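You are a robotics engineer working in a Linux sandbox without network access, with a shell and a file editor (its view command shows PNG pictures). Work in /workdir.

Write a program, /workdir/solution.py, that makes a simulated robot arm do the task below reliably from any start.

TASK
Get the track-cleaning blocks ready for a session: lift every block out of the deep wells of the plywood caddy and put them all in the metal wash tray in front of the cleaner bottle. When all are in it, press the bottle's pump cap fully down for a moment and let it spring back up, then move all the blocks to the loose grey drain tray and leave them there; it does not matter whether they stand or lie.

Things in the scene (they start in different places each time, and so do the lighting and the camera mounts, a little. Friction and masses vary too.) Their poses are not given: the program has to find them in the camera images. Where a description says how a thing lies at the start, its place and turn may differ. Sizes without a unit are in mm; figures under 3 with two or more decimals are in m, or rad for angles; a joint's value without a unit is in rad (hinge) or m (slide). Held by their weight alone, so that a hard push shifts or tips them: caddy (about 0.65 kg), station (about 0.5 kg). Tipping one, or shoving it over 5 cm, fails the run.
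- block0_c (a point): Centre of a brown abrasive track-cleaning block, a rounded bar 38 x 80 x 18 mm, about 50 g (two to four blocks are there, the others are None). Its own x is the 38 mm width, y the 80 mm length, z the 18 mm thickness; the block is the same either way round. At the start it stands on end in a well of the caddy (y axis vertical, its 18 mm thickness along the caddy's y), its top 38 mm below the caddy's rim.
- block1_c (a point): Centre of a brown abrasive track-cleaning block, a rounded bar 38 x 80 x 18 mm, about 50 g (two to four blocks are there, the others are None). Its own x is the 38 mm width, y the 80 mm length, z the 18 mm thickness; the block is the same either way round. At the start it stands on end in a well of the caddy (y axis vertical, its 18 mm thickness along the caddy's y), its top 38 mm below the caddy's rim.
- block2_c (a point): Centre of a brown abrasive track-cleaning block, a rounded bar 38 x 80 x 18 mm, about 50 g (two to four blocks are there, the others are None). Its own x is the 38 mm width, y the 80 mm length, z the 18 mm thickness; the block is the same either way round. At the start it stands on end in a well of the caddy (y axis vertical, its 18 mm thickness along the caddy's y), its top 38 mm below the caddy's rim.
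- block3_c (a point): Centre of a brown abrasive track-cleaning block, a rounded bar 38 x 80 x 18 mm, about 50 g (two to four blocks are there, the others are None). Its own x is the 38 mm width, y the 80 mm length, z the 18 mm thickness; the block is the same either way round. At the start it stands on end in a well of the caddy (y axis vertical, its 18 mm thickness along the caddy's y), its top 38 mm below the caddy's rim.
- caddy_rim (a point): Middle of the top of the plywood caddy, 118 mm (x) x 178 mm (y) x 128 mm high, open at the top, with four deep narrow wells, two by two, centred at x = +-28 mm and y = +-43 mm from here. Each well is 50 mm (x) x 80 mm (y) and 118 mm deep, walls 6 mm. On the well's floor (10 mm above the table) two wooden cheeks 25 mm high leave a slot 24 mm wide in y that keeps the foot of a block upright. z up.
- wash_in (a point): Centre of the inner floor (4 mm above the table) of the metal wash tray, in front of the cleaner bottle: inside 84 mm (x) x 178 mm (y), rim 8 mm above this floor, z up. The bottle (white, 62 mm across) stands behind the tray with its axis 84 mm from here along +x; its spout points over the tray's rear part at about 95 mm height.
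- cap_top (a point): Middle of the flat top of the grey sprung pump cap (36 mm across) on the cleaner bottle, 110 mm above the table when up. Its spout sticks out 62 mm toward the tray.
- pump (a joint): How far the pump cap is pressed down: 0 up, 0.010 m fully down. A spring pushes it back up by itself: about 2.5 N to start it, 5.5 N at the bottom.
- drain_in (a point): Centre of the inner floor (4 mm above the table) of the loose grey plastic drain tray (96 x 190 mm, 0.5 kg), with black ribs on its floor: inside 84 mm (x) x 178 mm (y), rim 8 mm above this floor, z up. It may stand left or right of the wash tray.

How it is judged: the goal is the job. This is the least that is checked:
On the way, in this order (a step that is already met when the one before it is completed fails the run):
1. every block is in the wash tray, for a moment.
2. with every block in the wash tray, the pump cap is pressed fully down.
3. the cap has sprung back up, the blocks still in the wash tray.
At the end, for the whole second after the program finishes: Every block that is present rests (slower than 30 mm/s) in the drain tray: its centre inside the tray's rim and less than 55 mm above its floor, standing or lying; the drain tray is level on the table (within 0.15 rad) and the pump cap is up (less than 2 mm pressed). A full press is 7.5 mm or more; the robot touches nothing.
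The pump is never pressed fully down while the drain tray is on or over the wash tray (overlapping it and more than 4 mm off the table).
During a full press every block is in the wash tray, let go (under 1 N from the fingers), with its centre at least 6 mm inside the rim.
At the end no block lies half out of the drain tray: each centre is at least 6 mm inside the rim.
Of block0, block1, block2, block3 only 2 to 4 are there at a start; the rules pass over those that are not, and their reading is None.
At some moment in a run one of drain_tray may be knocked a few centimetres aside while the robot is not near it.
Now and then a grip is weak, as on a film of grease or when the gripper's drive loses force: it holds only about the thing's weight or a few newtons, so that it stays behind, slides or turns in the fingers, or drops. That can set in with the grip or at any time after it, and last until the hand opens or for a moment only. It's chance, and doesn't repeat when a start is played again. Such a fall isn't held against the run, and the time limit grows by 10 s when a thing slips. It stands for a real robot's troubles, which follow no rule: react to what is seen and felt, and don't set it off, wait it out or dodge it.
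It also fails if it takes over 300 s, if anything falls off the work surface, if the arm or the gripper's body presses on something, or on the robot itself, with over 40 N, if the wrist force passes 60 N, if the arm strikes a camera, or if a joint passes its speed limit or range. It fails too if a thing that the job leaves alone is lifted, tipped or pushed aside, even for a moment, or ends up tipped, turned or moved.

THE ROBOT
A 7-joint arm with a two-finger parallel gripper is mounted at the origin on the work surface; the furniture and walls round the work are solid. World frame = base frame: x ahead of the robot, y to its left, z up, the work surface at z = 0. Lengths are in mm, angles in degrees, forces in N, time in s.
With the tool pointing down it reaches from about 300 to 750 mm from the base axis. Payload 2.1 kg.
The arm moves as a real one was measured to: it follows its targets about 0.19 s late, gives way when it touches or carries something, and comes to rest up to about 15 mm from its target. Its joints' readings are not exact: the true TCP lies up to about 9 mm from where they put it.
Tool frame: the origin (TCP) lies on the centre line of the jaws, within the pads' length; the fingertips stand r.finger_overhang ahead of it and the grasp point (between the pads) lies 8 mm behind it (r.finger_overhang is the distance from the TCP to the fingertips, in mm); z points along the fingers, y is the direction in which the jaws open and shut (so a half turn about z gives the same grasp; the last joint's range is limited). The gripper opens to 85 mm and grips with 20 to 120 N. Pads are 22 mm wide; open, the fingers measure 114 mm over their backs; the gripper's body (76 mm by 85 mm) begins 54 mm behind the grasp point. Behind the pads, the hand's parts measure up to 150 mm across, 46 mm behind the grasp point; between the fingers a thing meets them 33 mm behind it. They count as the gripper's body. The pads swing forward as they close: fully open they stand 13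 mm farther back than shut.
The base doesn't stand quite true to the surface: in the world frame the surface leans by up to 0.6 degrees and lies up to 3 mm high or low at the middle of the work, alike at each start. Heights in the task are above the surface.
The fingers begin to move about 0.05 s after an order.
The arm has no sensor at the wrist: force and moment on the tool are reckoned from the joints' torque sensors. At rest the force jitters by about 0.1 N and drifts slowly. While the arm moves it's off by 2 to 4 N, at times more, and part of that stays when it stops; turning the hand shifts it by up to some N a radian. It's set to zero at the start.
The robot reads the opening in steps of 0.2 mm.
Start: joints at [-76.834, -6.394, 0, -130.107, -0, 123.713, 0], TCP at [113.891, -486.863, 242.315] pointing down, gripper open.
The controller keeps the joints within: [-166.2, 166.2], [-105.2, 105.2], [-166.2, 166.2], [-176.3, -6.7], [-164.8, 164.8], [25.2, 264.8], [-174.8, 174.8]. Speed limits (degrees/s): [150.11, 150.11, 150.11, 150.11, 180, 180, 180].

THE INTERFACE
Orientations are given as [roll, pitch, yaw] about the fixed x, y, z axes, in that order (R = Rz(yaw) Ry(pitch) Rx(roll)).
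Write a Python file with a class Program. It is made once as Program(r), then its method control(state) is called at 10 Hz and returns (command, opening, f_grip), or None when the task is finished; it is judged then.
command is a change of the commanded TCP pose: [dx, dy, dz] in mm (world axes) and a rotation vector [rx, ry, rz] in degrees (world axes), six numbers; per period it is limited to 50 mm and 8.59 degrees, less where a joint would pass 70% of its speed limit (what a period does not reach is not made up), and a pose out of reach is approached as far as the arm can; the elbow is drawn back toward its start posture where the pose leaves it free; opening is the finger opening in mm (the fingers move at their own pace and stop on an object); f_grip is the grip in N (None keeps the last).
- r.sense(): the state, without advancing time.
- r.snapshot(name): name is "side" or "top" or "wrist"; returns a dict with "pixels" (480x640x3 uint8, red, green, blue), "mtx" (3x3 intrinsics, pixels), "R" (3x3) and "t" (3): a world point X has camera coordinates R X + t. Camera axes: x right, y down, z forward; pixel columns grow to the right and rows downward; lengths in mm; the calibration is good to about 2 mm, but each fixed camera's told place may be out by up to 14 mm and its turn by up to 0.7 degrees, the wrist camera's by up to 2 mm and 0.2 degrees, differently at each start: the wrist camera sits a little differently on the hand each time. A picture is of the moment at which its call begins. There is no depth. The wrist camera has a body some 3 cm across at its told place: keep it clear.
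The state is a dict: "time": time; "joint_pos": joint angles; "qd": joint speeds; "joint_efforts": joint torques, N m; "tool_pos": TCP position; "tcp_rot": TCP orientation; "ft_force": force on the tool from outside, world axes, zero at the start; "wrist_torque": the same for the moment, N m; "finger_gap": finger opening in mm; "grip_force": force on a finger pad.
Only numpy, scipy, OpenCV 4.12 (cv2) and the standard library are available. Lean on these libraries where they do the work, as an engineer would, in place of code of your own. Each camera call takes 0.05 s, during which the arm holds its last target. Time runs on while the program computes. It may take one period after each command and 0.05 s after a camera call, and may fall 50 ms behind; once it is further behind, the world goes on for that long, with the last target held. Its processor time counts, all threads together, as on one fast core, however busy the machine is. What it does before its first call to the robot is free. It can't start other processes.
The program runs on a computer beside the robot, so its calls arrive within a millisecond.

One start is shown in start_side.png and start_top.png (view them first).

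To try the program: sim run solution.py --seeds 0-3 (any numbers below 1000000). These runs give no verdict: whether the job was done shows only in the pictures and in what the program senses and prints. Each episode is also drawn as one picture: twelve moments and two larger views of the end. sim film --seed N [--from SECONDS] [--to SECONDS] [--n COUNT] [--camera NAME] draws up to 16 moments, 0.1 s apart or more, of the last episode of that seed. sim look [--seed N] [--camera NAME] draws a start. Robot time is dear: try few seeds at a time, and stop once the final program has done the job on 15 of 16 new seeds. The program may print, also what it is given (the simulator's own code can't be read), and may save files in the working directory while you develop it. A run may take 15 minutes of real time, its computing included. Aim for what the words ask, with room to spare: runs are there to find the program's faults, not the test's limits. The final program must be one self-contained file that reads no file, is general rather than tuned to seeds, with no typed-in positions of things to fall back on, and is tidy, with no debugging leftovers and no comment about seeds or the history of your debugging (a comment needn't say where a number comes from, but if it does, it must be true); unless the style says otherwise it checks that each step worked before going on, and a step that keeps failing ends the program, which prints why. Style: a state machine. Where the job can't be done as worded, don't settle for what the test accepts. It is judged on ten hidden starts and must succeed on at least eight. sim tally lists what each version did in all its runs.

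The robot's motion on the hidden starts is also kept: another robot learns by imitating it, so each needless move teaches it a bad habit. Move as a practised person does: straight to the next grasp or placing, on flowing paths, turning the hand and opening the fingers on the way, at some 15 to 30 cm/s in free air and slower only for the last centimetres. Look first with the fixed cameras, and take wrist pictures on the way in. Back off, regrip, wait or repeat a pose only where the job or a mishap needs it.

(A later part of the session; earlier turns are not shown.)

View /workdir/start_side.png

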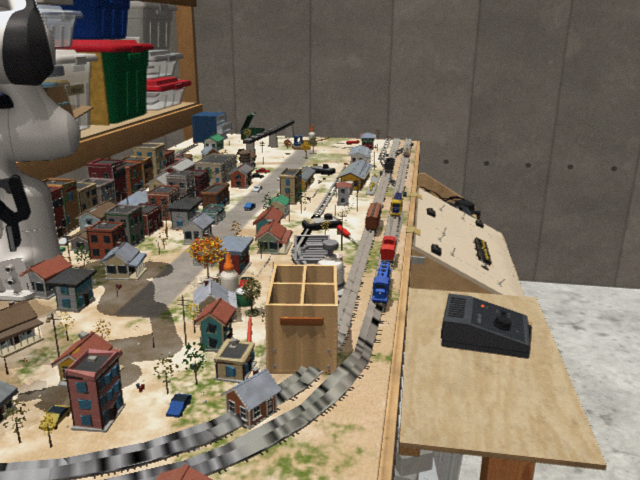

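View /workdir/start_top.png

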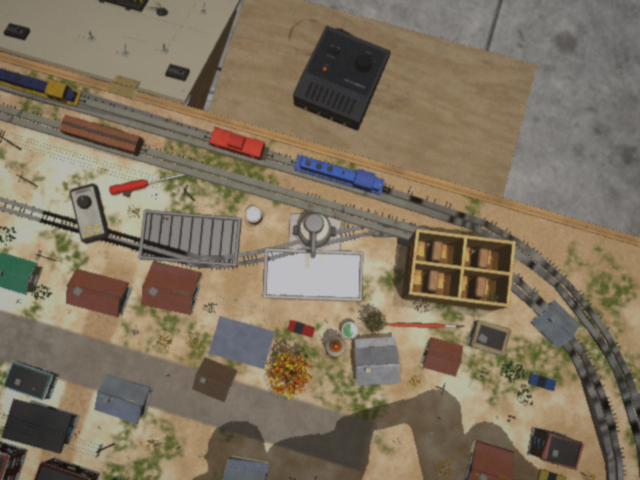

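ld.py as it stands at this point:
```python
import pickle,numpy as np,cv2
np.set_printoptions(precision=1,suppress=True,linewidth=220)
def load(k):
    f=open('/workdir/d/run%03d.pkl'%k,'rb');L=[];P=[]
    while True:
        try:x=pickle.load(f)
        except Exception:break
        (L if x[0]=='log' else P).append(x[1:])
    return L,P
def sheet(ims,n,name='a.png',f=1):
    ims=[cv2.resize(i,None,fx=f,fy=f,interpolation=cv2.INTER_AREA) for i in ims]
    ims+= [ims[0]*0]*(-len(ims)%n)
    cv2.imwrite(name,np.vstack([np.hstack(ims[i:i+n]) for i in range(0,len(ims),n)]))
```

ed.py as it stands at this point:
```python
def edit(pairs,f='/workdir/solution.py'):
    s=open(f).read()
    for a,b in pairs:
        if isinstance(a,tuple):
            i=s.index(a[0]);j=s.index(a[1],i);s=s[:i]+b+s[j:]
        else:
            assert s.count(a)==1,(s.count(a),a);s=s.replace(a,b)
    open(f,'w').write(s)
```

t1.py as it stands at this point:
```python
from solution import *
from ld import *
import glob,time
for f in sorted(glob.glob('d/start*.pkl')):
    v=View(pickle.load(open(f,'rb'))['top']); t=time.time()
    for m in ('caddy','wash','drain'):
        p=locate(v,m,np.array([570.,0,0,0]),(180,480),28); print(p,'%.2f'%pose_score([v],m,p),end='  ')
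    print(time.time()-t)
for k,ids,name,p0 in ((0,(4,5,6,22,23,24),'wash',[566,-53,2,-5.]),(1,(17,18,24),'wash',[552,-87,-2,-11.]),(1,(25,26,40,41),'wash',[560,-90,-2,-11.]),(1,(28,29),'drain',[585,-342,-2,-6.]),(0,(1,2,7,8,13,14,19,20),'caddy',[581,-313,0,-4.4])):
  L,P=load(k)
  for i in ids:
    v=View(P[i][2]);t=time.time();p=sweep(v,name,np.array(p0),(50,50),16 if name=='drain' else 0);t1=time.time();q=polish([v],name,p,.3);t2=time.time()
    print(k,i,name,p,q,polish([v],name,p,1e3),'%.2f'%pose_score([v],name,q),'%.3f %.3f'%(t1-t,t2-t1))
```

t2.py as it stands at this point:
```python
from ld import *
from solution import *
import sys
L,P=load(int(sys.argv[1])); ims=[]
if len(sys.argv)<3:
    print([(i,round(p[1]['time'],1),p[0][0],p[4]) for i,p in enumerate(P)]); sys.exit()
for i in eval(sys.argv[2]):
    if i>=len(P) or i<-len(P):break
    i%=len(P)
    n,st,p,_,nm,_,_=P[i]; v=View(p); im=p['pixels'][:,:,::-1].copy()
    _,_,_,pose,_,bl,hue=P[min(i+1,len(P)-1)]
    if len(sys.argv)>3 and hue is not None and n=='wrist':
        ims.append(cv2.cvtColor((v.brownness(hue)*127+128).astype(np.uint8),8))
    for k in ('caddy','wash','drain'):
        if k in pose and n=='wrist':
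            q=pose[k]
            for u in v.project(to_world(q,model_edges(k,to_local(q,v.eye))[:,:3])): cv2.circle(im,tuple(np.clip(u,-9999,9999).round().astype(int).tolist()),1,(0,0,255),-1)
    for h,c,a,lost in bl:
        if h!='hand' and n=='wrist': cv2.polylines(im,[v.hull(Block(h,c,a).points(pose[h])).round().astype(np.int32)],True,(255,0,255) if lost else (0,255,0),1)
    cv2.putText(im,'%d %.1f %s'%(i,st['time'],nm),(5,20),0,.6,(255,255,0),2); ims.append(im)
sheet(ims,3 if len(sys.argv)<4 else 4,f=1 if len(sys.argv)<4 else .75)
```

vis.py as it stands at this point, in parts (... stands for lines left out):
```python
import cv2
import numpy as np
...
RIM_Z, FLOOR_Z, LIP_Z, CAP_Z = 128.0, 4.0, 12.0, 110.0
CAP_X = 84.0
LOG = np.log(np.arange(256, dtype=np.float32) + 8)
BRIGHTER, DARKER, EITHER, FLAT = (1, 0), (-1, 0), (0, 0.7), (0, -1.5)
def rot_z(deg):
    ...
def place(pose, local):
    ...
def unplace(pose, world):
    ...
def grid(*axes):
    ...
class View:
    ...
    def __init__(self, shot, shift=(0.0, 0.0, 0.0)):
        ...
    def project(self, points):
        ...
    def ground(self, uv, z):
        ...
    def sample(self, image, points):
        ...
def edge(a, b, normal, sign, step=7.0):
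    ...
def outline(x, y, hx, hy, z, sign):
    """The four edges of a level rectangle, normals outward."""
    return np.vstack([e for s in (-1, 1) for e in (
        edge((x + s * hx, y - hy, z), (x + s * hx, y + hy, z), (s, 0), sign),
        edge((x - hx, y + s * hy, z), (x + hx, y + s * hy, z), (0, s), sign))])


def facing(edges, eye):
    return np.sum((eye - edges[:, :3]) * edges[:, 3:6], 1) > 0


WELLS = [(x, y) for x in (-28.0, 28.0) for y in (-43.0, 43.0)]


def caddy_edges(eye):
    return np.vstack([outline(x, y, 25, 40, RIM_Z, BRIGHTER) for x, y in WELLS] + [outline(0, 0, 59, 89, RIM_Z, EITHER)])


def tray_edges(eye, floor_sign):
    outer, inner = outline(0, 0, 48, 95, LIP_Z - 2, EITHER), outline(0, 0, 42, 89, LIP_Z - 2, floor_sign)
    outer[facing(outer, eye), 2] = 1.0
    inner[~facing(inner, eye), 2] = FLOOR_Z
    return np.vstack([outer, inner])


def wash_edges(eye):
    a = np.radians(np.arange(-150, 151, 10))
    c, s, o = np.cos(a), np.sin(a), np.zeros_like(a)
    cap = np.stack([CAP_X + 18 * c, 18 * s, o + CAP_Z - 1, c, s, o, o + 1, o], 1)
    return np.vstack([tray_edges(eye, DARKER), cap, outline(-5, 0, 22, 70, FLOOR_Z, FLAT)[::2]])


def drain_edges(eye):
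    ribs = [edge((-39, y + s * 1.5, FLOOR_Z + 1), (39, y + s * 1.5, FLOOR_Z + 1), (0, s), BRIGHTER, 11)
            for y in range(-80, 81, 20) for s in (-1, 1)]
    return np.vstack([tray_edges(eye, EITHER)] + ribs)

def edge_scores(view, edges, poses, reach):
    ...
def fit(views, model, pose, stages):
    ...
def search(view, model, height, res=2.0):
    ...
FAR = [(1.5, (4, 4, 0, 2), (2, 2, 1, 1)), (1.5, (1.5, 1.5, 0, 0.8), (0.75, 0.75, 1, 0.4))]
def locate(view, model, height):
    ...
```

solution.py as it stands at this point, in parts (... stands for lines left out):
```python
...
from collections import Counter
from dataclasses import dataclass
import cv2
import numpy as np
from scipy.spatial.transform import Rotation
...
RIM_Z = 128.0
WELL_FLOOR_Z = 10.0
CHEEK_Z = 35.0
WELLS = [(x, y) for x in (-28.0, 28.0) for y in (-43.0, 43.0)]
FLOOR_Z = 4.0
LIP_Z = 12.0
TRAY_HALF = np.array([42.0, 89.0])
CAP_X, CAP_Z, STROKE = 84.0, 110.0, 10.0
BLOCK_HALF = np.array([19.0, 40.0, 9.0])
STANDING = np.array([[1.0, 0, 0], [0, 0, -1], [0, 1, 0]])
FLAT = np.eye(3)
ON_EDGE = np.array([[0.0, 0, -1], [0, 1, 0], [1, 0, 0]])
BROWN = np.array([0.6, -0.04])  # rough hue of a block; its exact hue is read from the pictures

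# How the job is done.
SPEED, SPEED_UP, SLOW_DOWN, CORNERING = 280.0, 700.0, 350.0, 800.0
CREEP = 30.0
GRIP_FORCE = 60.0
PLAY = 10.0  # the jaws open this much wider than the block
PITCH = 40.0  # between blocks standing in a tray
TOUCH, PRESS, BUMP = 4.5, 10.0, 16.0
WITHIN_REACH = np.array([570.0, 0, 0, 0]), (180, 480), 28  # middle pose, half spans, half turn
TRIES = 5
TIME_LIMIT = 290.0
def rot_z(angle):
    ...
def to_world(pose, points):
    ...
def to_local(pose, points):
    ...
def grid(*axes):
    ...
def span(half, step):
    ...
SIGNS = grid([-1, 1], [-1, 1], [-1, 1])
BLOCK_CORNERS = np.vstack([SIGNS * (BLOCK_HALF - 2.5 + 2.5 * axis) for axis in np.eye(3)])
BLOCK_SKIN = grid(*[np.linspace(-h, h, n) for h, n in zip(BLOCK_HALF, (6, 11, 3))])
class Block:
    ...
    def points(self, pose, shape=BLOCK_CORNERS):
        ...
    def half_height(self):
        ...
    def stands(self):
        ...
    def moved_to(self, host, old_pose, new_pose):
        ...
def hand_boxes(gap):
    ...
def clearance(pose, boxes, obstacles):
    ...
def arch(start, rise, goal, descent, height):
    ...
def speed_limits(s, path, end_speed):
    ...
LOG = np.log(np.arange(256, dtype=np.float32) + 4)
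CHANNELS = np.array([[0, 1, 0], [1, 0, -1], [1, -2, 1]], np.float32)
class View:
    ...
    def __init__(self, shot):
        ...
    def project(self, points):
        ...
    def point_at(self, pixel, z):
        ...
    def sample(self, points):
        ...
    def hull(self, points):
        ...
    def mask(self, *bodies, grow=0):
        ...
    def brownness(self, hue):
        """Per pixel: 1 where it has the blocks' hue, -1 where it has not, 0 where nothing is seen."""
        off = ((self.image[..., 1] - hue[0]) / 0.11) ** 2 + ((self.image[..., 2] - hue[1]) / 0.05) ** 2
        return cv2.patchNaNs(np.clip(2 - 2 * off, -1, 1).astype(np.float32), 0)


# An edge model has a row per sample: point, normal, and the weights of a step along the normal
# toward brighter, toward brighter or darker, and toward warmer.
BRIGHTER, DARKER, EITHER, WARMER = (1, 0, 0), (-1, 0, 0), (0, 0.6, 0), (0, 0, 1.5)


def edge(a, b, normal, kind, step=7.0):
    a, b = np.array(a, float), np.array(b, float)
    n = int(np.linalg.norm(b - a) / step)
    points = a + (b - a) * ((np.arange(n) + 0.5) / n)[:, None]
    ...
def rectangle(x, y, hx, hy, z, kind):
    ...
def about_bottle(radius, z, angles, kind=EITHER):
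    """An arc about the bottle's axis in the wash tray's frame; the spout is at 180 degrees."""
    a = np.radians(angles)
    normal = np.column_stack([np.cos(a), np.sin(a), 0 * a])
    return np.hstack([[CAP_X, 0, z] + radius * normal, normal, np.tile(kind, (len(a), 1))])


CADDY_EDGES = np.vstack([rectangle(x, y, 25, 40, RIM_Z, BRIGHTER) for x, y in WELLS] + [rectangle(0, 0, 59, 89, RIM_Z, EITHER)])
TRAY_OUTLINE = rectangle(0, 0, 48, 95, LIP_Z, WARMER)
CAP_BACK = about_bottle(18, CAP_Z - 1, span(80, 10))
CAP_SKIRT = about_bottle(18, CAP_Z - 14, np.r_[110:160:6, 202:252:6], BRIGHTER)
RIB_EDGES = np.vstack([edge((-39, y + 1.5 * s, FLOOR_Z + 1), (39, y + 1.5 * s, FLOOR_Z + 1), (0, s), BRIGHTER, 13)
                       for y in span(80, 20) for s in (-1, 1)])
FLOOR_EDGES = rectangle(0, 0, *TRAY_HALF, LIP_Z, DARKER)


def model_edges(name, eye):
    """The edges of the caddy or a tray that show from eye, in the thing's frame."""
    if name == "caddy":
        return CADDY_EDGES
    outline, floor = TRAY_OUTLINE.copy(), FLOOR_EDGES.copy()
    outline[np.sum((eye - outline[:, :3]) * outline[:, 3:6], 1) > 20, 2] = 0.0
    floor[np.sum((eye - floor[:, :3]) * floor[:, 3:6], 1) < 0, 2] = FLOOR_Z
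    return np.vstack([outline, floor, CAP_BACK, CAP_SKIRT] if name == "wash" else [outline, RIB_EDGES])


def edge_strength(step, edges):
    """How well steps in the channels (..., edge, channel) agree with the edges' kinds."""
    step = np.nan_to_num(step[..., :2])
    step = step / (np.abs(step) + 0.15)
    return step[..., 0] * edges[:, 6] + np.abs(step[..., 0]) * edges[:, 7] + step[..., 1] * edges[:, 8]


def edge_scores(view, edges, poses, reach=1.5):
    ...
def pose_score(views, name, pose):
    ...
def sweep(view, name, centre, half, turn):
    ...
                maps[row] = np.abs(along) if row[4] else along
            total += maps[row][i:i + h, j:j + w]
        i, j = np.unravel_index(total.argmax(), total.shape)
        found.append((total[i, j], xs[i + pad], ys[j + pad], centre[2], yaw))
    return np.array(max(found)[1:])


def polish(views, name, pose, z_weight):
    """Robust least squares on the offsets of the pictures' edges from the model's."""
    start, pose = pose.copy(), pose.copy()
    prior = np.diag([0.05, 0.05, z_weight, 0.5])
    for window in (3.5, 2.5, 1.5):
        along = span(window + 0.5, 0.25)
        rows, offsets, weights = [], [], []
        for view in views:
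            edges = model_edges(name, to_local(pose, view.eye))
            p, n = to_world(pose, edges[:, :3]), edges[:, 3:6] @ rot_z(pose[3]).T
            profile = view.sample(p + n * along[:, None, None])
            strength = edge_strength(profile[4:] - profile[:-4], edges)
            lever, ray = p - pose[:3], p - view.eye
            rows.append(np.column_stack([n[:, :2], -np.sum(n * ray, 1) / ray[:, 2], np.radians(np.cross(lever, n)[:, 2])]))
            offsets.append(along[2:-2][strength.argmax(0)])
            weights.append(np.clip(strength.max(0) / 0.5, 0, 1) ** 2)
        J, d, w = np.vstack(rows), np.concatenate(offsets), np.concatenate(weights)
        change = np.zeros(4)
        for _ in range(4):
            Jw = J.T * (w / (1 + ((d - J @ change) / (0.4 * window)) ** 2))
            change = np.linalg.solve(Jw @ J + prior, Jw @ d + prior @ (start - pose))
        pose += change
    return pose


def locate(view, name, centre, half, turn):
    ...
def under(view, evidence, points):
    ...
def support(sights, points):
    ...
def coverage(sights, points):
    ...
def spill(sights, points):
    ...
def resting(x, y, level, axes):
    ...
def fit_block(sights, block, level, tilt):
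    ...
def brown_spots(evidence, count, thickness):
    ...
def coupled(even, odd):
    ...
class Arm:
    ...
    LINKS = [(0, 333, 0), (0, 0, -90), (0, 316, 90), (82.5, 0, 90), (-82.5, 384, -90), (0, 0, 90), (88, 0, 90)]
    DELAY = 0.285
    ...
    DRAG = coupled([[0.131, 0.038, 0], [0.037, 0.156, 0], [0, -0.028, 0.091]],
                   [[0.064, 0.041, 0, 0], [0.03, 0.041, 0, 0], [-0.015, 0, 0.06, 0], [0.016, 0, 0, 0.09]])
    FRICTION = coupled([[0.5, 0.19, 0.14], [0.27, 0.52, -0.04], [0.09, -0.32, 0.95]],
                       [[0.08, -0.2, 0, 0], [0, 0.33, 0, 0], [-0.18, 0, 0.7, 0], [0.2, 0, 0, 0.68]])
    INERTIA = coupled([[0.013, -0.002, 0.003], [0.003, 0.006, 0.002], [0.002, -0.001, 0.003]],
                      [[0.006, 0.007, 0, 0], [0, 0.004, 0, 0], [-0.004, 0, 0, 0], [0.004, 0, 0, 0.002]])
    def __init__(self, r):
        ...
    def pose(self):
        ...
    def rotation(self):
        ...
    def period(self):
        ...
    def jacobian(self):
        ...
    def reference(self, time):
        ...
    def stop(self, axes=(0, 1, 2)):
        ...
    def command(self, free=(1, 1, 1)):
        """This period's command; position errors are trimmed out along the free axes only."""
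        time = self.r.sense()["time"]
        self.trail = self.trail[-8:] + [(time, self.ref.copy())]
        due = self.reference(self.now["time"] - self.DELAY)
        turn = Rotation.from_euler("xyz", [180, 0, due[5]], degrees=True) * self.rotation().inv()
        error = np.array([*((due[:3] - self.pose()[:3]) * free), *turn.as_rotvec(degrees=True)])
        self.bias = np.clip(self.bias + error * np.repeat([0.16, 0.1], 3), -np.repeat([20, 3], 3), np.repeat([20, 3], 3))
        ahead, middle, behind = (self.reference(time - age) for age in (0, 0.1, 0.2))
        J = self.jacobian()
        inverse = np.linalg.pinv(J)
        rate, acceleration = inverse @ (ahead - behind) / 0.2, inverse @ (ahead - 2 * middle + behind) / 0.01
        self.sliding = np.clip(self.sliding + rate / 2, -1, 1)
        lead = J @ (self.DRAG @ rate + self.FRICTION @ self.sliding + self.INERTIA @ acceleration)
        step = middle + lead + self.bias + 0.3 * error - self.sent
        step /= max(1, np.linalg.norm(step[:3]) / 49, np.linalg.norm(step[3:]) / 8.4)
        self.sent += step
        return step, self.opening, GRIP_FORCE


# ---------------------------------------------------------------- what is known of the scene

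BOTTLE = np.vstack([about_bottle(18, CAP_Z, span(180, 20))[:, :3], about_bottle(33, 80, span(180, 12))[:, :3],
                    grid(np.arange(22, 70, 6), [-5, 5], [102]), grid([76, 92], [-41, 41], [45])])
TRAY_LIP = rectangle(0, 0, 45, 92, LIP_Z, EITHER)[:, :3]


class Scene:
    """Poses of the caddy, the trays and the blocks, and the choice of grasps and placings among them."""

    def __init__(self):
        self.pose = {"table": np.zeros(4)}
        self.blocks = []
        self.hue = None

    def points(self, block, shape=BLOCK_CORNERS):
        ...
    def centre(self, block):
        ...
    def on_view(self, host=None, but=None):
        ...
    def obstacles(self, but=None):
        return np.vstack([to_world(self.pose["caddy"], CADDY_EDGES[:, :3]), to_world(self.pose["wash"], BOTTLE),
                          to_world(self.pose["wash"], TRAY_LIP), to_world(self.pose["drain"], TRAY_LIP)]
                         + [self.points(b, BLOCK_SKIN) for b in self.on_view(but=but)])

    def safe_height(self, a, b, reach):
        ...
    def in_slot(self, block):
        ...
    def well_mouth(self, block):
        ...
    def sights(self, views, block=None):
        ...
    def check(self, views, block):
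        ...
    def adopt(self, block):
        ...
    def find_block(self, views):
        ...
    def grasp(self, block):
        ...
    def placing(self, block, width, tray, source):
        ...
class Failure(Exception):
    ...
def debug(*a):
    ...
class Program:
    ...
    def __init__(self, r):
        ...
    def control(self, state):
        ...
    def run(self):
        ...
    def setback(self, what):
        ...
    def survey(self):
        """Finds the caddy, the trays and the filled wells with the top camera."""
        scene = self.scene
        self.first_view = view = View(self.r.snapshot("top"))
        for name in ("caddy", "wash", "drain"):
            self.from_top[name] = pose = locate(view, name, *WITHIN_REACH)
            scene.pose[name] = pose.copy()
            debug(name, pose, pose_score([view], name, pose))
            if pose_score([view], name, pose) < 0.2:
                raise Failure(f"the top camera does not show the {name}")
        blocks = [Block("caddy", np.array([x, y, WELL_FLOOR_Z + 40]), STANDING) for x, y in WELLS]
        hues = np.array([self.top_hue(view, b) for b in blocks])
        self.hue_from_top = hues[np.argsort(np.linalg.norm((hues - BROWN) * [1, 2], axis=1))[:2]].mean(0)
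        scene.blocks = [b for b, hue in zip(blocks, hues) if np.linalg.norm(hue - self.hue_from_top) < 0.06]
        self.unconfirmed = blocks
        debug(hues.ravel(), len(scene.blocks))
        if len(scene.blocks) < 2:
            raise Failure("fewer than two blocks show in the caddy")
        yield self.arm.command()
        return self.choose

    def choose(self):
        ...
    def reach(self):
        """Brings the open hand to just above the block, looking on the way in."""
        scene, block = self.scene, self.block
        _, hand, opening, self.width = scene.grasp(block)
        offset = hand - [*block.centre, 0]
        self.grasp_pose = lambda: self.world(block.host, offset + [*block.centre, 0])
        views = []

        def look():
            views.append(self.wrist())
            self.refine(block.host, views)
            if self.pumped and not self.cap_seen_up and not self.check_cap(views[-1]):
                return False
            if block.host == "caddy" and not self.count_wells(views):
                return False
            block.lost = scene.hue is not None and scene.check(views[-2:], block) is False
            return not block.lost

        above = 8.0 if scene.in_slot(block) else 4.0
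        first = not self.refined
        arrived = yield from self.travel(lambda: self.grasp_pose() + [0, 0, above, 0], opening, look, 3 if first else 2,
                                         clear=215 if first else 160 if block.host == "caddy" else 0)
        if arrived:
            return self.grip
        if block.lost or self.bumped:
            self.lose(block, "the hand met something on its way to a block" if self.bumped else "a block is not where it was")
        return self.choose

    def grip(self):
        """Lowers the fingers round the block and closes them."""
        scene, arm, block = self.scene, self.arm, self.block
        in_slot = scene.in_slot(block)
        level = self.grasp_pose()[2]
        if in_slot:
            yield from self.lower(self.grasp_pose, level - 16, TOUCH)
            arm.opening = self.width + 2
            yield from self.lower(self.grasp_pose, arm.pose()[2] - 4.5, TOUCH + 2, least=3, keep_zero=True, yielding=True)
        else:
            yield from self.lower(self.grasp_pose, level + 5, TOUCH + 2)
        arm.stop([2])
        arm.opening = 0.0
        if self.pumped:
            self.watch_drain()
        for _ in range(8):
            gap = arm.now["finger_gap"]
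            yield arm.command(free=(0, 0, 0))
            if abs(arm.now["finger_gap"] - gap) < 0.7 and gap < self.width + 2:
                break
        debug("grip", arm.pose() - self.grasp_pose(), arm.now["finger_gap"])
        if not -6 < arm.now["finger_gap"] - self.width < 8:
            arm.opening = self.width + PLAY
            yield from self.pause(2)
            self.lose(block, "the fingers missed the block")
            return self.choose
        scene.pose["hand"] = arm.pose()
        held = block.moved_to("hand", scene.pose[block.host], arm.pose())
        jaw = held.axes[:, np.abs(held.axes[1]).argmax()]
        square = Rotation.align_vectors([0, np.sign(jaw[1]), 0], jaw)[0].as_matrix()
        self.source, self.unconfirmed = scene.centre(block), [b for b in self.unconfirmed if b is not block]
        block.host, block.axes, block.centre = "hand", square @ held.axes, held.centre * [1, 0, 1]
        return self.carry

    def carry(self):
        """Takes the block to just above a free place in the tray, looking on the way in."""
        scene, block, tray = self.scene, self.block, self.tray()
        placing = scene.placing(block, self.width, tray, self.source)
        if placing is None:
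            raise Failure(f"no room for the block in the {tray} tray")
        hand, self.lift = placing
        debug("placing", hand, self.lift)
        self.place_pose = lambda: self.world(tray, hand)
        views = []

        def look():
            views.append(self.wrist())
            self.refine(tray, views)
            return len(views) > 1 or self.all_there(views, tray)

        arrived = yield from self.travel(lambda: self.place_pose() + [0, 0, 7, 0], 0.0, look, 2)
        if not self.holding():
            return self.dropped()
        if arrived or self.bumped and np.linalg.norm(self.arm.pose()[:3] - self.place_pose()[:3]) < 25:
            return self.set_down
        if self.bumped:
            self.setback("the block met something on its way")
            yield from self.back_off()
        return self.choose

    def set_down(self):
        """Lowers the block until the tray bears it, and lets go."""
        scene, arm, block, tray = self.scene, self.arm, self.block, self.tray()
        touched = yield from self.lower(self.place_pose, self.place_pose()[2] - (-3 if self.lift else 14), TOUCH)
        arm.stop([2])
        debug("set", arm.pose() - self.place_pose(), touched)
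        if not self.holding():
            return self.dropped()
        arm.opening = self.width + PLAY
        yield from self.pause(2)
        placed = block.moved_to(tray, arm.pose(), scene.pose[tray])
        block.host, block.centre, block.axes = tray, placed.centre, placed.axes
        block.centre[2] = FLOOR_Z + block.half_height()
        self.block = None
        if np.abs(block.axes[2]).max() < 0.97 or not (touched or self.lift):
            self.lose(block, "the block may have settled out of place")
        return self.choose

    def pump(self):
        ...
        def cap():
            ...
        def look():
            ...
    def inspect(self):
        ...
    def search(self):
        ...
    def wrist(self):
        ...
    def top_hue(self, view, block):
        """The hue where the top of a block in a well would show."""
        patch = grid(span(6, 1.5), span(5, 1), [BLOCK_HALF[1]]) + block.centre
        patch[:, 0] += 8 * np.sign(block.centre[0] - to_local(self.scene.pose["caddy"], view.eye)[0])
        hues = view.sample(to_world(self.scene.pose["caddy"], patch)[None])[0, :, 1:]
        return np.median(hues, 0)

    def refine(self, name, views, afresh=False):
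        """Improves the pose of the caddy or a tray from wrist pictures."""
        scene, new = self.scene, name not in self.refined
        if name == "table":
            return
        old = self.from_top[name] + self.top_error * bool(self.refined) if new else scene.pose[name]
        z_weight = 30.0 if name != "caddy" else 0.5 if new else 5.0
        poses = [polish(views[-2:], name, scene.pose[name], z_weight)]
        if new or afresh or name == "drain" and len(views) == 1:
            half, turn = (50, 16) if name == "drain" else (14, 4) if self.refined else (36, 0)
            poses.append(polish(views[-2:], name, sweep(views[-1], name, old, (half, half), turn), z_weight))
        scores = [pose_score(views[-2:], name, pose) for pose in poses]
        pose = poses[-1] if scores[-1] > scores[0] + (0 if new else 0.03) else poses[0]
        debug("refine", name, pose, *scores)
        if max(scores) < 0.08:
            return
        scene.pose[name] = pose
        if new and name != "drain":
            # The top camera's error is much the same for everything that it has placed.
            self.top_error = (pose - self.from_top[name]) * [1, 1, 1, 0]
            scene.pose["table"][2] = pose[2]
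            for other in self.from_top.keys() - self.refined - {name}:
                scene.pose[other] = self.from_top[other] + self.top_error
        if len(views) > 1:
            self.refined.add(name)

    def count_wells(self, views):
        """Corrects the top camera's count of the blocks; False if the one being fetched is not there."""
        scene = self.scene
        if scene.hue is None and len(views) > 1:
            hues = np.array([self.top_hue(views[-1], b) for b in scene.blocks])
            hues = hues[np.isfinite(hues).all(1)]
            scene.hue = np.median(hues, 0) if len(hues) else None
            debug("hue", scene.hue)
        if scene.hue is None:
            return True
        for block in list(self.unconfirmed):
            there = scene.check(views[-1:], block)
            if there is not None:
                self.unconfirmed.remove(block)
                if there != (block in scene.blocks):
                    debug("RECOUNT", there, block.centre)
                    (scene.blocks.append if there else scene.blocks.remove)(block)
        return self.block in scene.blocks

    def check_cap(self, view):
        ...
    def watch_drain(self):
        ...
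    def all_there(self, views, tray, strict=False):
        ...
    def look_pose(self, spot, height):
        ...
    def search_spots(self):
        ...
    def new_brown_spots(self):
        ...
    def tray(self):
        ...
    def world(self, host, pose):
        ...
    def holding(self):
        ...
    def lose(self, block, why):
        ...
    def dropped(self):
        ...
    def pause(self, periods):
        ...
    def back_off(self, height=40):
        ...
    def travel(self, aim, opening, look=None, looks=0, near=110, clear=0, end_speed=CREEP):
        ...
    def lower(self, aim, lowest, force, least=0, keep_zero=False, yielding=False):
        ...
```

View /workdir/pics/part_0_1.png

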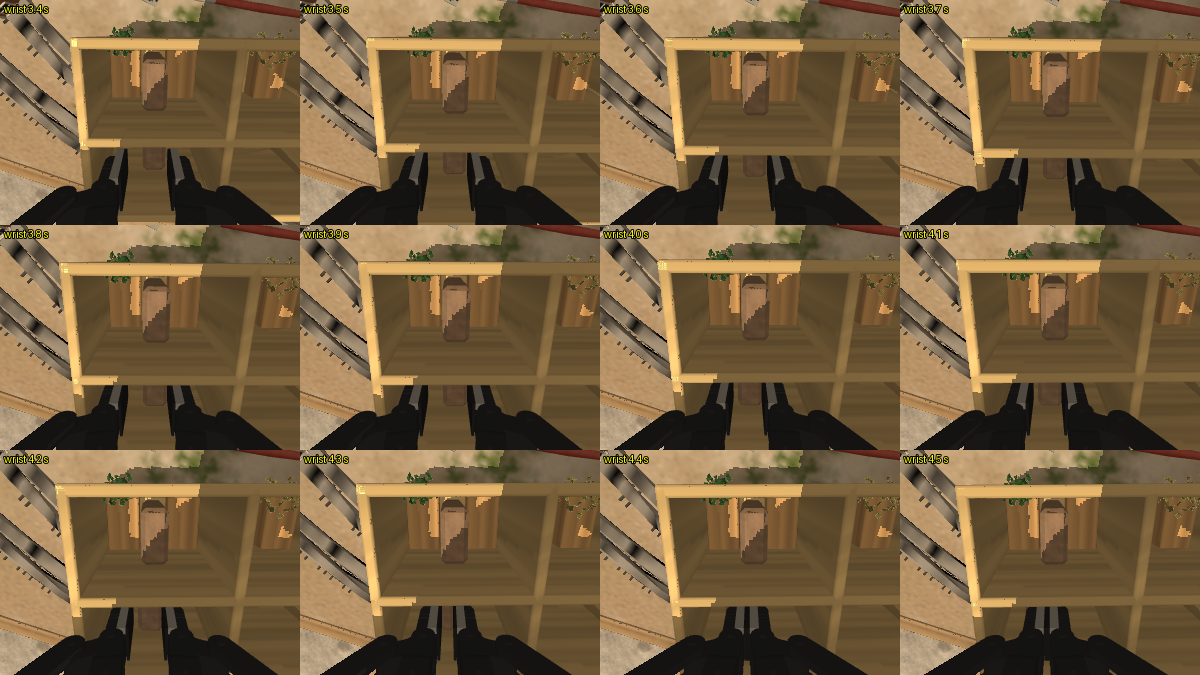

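```bash
cd /workdir; cat > t7.py <<'E'
from ld import *
import solution as S
from solution import *
np.set_printoptions(precision=2)
cases=[]
for k,ids,true in ((3,(1,2,3,6),[575.5,-323,1.5,-4.2]),(4,(1,2,3,4),[578,-337,1,1.6]),(5,(1,2,3),[575.7,-338.4,-1,8]),(6,(1,2,3),None),(7,(1,2,3),None)):
    L,P=load(k)
    for i in ids: cases.append((k,i,View(P[i][2]),np.array(true if true else P[4][3]['caddy'])))
G=grid(span(44,2),span(44,2),[0],[0])
def sc(v,E,poses,c0):
    c,s=np.cos(np.radians(poses[:,3:])),np.sin(np.radians(poses[:,3:]));sd=[]
    for side in(1.5,-1.5):
        x,y,z=(E[:,:3]+side*E[:,3:6]).T;sd.append(v.sample(np.stack([c*x-s*y+poses[:,:1],s*x+c*y+poses[:,1:2],z+poses[:,2:3]],-1)))
    st=np.nan_to_num(sd[0]-sd[1]);st=st/(np.abs(st)+c0)
    return (st[...,0]*E[:,6]+np.abs(st[...,0])*E[:,7]).mean(1)
inner=np.vstack([rectangle(x,y,25,40,128,BRIGHTER) for x,y in WELLS])
for k,i,v,true in cases:
    out=[]
    for E,c0 in ((CADDY_EDGES,.15),(CADDY_EDGES,.04),(inner,.15),(inner,.04),(inner,.02)):
        s=sc(v,E,true+G,c0);near=np.abs(G).max(1)<=4;far=np.abs(G).max(1)>8
        out.append('%.2f/%.2f'%(s[near].max(),s[far].max()))
    print(k,i,*out,G[s.argmax()][:2])
E
python3 t7.py
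```

```text
3 1 0.45/0.28 0.55/0.35 0.53/0.31 0.62/0.38 0.64/0.43 [-2.  0.]
3 2 0.46/0.34 0.57/0.43 0.53/0.37 0.63/0.46 0.68/0.50 [-2.  0.]
3 3 0.43/0.28 0.53/0.37 0.50/0.34 0.60/0.40 0.62/0.43 [0. 0.]
3 6 0.24/0.23 0.29/0.29 0.26/0.26 0.31/0.33 0.32/0.36 [ 4. 28.]
4 1 0.22/0.31 0.30/0.42 0.28/0.41 0.36/0.52 0.40/0.55 [-10.   2.]
4 2 0.16/0.20 0.24/0.31 0.14/0.21 0.21/0.31 0.24/0.36 [-6.  2.]
4 3 0.16/0.21 0.25/0.28 0.18/0.25 0.27/0.32 0.30/0.34 [-8.  2.]
4 4 0.32/0.21 0.46/0.34 0.32/0.22 0.46/0.36 0.51/0.43 [-4. -4.]
5 1 0.38/0.31 0.49/0.39 0.45/0.35 0.55/0.42 0.57/0.44 [0. 2.]
5 2 0.50/0.26 0.64/0.39 0.59/0.28 0.72/0.41 0.76/0.47 [0. 0.]
5 3 0.48/0.27 0.64/0.40 0.56/0.30 0.75/0.44 0.81/0.50 [0. 0.]
6 1 0.56/0.36 0.66/0.43 0.68/0.42 0.80/0.50 0.83/0.52 [ 0. -2.]
6 2 0.53/0.35 0.65/0.44 0.63/0.38 0.76/0.46 0.80/0.49 [0. 0.]
6 3 0.43/0.32 0.53/0.41 0.48/0.36 0.58/0.46 0.61/0.48 [-2.  2.]
7 1 0.61/0.40 0.70/0.48 0.74/0.46 0.85/0.55 0.87/0.58 [0. 0.]
7 2 0.69/0.44 0.80/0.52 0.83/0.52 0.95/0.61 0.97/0.63 [0. 0.]
7 3 0.64/0.41 0.74/0.50 0.80/0.49 0.91/0.57 0.93/0.60 [0. 0.]
```

```bash
cd /workdir; python3 - <<'E'
from ld import *
from solution import *
L,P=load(4);ims=[]
for i in (1,2):
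    p=P[i][2];v=View(p);g=lambda x:cv2.cvtColor(np.clip(x,0,255).astype(np.uint8),8)
    ims+=[g((v.image[...,0]-3.8)*250),g(v.image[...,1]*300),g(v.image[...,2]*700+220)]
    print(polish([v],'caddy',np.array([570,-336,0,1.6]),.5))
sheet(ims,3)
E
```

View /workdir/a.png

```text
[ 569.9 -336.     0.6    2. ]
[ 570.2 -336.1    1.7    2.1]
```

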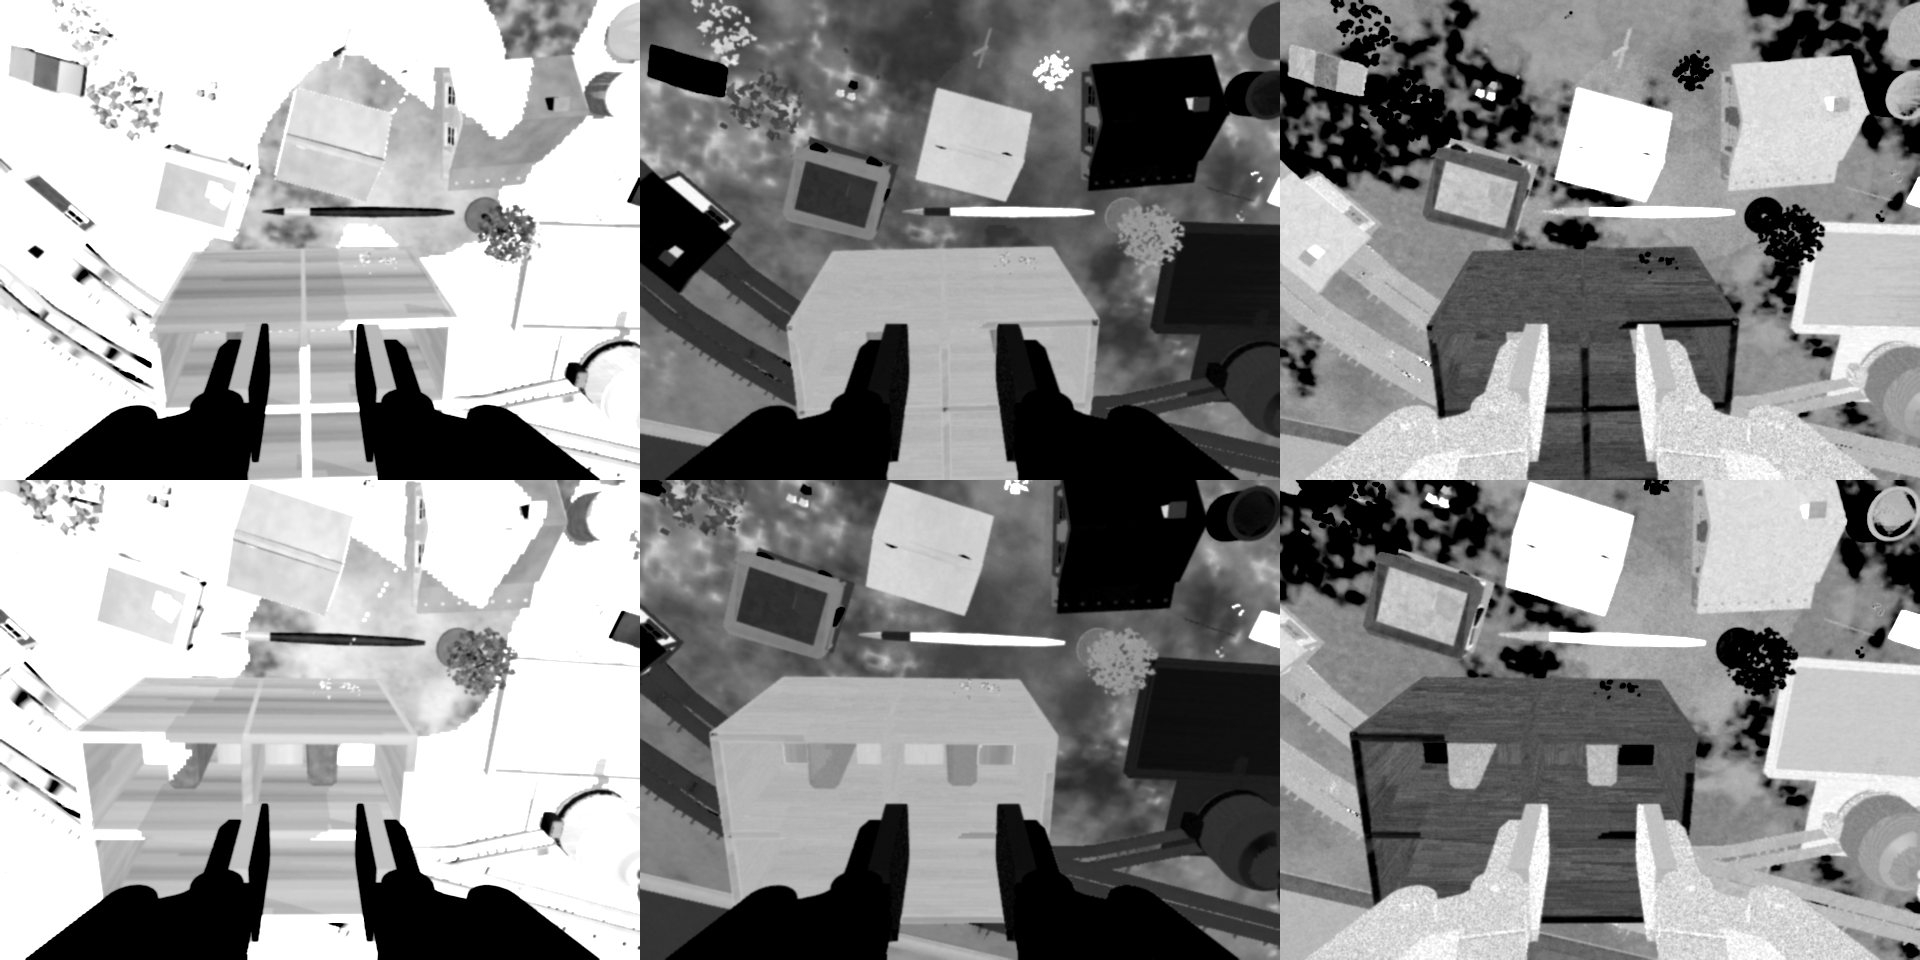

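```bash
cd /workdir; python3 - <<'E'
from ed import edit
edit([
("BRIGHTER, DARKER, EITHER, WARMER = (1, 0, 0), (-1, 0, 0), (0, 0.6, 0), (0, 0, 1.5)","BRIGHTER, DARKER, EITHER, WARMER, COOLER = (1, 0, 0), (-1, 0, 0), (0, 0.6, 0), (0, 0, 1.5), (0, 0, -2)"),
(("CADDY_EDGES = np","TRAY_OUTLINE"),'''WELL_EDGES = np.vstack([rectangle(x, y, 25, 40, RIM_Z, BRIGHTER) for x, y in WELLS])
CADDY_OUTLINE = rectangle(0, 0, 59, 89, RIM_Z, COOLER)
'''),
(("def model_edges","def edge_strength"),'''def facing(edges, eye):
    return np.sum((eye - edges[:, :3]) * edges[:, 3:6], 1)


def model_edges(name, eye):
    """The edges of the caddy or a tray that show from eye, in the thing's frame."""
    outline = (CADDY_OUTLINE if name == "caddy" else TRAY_OUTLINE).copy()
    outline[facing(outline, eye) > (0 if name == "caddy" else 20), 2] = 0.0
    if name == "caddy":
        uprights = []
        for corner in grid([-59, 59], [-89, 89]):
            toward = (eye[:2] - corner) * corner > 0
            if toward[0] != toward[1]:
                across = (eye[:2] - corner)[::-1] * [1, -1]
                across *= np.sign(across @ corner) / np.linalg.norm(across)
                uprights.append(edge((*corner, 0), (*corner, RIM_Z), across, COOLER, 10))
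        return np.vstack([WELL_EDGES, outline] + uprights)
    if name == "drain":
        return np.vstack([outline, RIB_EDGES])
    floor = FLOOR_EDGES.copy()
    floor[facing(floor, eye) < 0, 2] = FLOOR_Z
    return np.vstack([outline, floor, CAP_BACK, CAP_SKIRT])


'''),
('''to_world(self.pose["caddy"], CADDY_EDGES[:, :3])''','''to_world(self.pose["caddy"], CADDY_RIM)'''),
("TRAY_LIP = ","CADDY_RIM = np.vstack([WELL_EDGES, CADDY_OUTLINE])[:, :3]\nTRAY_LIP = "),
("def polish(",'''def scan(view, name, centre, half):
    """Tries every shift within half of centre, with the model's edges at their own heights; returns the best."""
    poses = centre + grid(span(half, 3), span(half, 3), [0], [0])
    return poses[edge_scores(view, model_edges(name, to_local(centre, view.eye))[::2], poses, 2.5).argmax()]


def polish('''),
(("            half, turn = (50, 16)","        scores = [pose_score"),'''            if name == "drain":
                guess = sweep(views[-1], name, old, (50, 50), 16)
            else:
                guess = scan(views[-1], name, old, 18 if self.refined else 45)
            poses.append(polish(views[-2:], name, guess, z_weight))
'''),
("grow=12","grow=7"),
(("        off = ((self.image[..., 1]","        return cv2.patchNaNs"),'''        light, warm, pink = cv2.split(self.image)
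        off = np.square(np.square((warm - hue[0]) / 0.16)) + np.square((pink - hue[1]) / 0.042) + np.maximum(light - 5.05, 0) / 0.15
'''),
("        self.hue = None\n","        self.hue = BROWN\n"),
("        debug(hues.ravel()","        scene.hue = self.hue_from_top * WRIST_HUE\n        debug(hues.ravel()"),
("# rough hue of a block; its exact hue is read from the pictures\n","# rough warmth and pinkness of a block; the top picture gives them exactly\nWRIST_HUE = np.array([0.77, 0.9])  # the wrist camera sees them paler by these factors\n"),
(("        if scene.hue is None and len(views) > 1:","        for block in list(self.unconf"),""),
("block.host == \"caddy\" and not self.count_wells(views)","block.host == \"caddy\" and len(views) > 1 and not self.count_wells(views)"),
("block.lost = scene.hue is not None and scene.check(views[-2:], block) is False","block.lost = bool(self.refined) and scene.check(views[-2:], block) is False"),
(("        _, hand, opening, self.width = scene.grasp(block)","        views = []"),'''        _, hand, opening, self.width = scene.grasp(block)
        planned_for = block.centre.copy()
        # In a well there is no room to follow the block along x, and little along y.
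        follow = np.array([0, 0.5, 0] if scene.in_slot(block) else [1, 1, 0])
        self.grasp_pose = lambda: self.world(block.host, hand + [*(follow * (block.centre - planned_for)), 0])
'''),
("clear=215 if first","near=80 if first else 110, clear=225 if first"),
('''            yield from self.pause(2)
            self.lose(block, "the fingers missed the block")
''','''            self.setback("the fingers missed the block")
            yield from self.pause(2)
'''),
("        patch[:, 0] += 8 * np.sign(block.centre[0] - to_local(self.scene.pose[\"caddy\"], view.eye)[0])\n",""),
("span(6, 1.5), span(5, 1), [BLOCK","span(12, 2), span(5, 1), [BLOCK"),
])
E
cat > t7.py <<'E'
from ld import *
from solution import *
from scipy.spatial.transform import Rotation as Ro
np.set_printoptions(precision=2)
def wrist(p,st):
    v=View(p);ax=Ro.from_euler('xyz',st['tcp_rot'],degrees=True).as_matrix()*[1,-1,-1];tips=st['tool_pos']-11*ax[:,2]
    v.image[v.mask(*[grid(*b.reshape(3,2))@ax.T+tips for b in hand_boxes(st['finger_gap'])[:-2]],grow=7)]=np.nan;return v
if __name__=='__main__':
  G=grid(span(45,3),span(45,3),[0],[0]);ims=[]
  for k,ids,true in ((3,(1,2,3,6,7),[575.5,-323,1.5,-4.2]),(4,(1,2,3,4),[570,-336,1,2]),(5,(1,2,3),[575.7,-338.4,-1,8]),(6,(1,2,3),None),(7,(1,2,3),None)):
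    L,P=load(k)
    for i in ids:
        v=wrist(P[i][2],P[i][1]);t=np.array(true if true else P[4][3]['caddy'])+[1,1,0,0]
        s=edge_scores(v,model_edges('caddy',to_local(t,v.eye))[::2],t+G,2.5);near=np.abs(G).max(1)<=4;far=np.abs(G).max(1)>8
        q=polish([v],'caddy',scan(v,'caddy',t+[25,-29,-3,0],45),.5)
        print(k,i,'%.2f/%.2f'%(s[near].max(),s[far].max()),q,'%.2f'%pose_score([v],'caddy',q))
    im=P[i][2]['pixels'][:,:,::-1].copy();im[np.isnan(v.image[...,0])]+=60;ims.append(im)
  sheet(ims[:3],3)
E
python3 t7.py; python3 t1.py 2>&1 | head -8;  python3 t2.py 7 "[10,11,12]"; cp a.png b.png; python3 t7.py >/dev/null
```

View /workdir/a.png

View /workdir/b.png

```text
3 1 0.38/0.20 [ 576.53 -323.65   -0.27   -4.5 ] 0.34
3 2 0.57/0.30 [ 576.59 -323.99    0.49   -4.64] 0.53
3 3 0.55/0.31 [ 576.5  -323.14    0.66   -4.55] 0.54
3 6 0.33/0.31 [ 578.29 -325.89   -1.49   -4.28] 0.30
3 7 0.57/0.38 [ 577.65 -304.13    0.85   -4.27] 0.32
4 1 0.31/0.18 [ 571.36 -336.82   -1.42    1.75] 0.29
4 2 0.41/0.19 [ 571.25 -336.88    0.71    1.55] 0.39
4 3 0.40/0.21 [ 571.75 -336.36    0.62    1.72] 0.37
4 4 0.45/0.62 [ 573.57 -341.95    0.67    2.68] 0.67
5 1 0.40/0.21 [ 575.95 -338.15   -1.91    8.  ] 0.38
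5 2 0.67/0.34 [ 575.8  -338.83   -1.39    7.85] 0.69
5 3 0.72/0.45 [ 575.85 -338.07   -2.      7.85] 0.73
6 1 0.53/0.29 [659.63 163.89  -7.75 -13.42] 0.46
6 2 0.62/0.35 [658.07 162.82  -5.04 -13.51] 0.45
6 3 0.57/0.28 [657.   163.55  -4.88 -13.79] 0.40
7 1 0.69/0.44 [651.06 168.33  -6.56  -7.09] 0.64
7 2 0.90/0.60 [650.75 167.47  -6.14  -6.92] 0.81
7 3 0.78/0.51 [649.32 167.5   -6.05  -7.03] 0.79
[660.  170.8  -0.  -14.5] 0.77  [558.6 -81.8   0.    7.6] 0.55  [ 579.9 -348.8   -0.     7.5] 0.56  0.4704594612121582
[ 573.7 -339.4   -0.     1.6] 0.71  [540.5 -64.9   0.   -1.2] 0.56  [686.3 183.8  -0.  -11.7] 0.61  0.5360898971557617
[655.3 180.3  -0.   -7.4] 0.72  [561.7 -43.    0.   -1.5] 0.49  [ 610.1 -375.2    0.   -15.3] 0.48  0.5857245922088623
[ 566.8 -308.1   -0.     8. ] 0.80  [543.3  -9.5  -0.   -3.9] 0.51  [626.5 207.6  -0.   -3.6] 0.54  0.5628855228424072
[ 565.5 -331.6   -0.    -2.5] 0.71  [573.9 -60.9  -0.   -1.8] 0.38  [655.6 192.3  -0.  -16.8] 0.37  0.5977702140808105
[650.6 122.6  -0.  -10.7] 0.65  [546.9 -81.5  -0.  -10.7] 0.44  [ 588.5 -342.3    0.    -5.5] 0.52  0.5119774341583252
[641.4 180.7  -0.   -8.2] 0.59  [552.3 -40.7  -0.   -2.3] 0.42  [ 575.  -306.9   -0.   -11.9] 0.54  0.5320961475372314
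[ 581.1 -313.7   -0.    -4.2] 0.73  [571.1 -39.2  -0.   -5.2] 0.50  [662.  207.1  -0.   11.6] 0.57  0.46669507026672363
```

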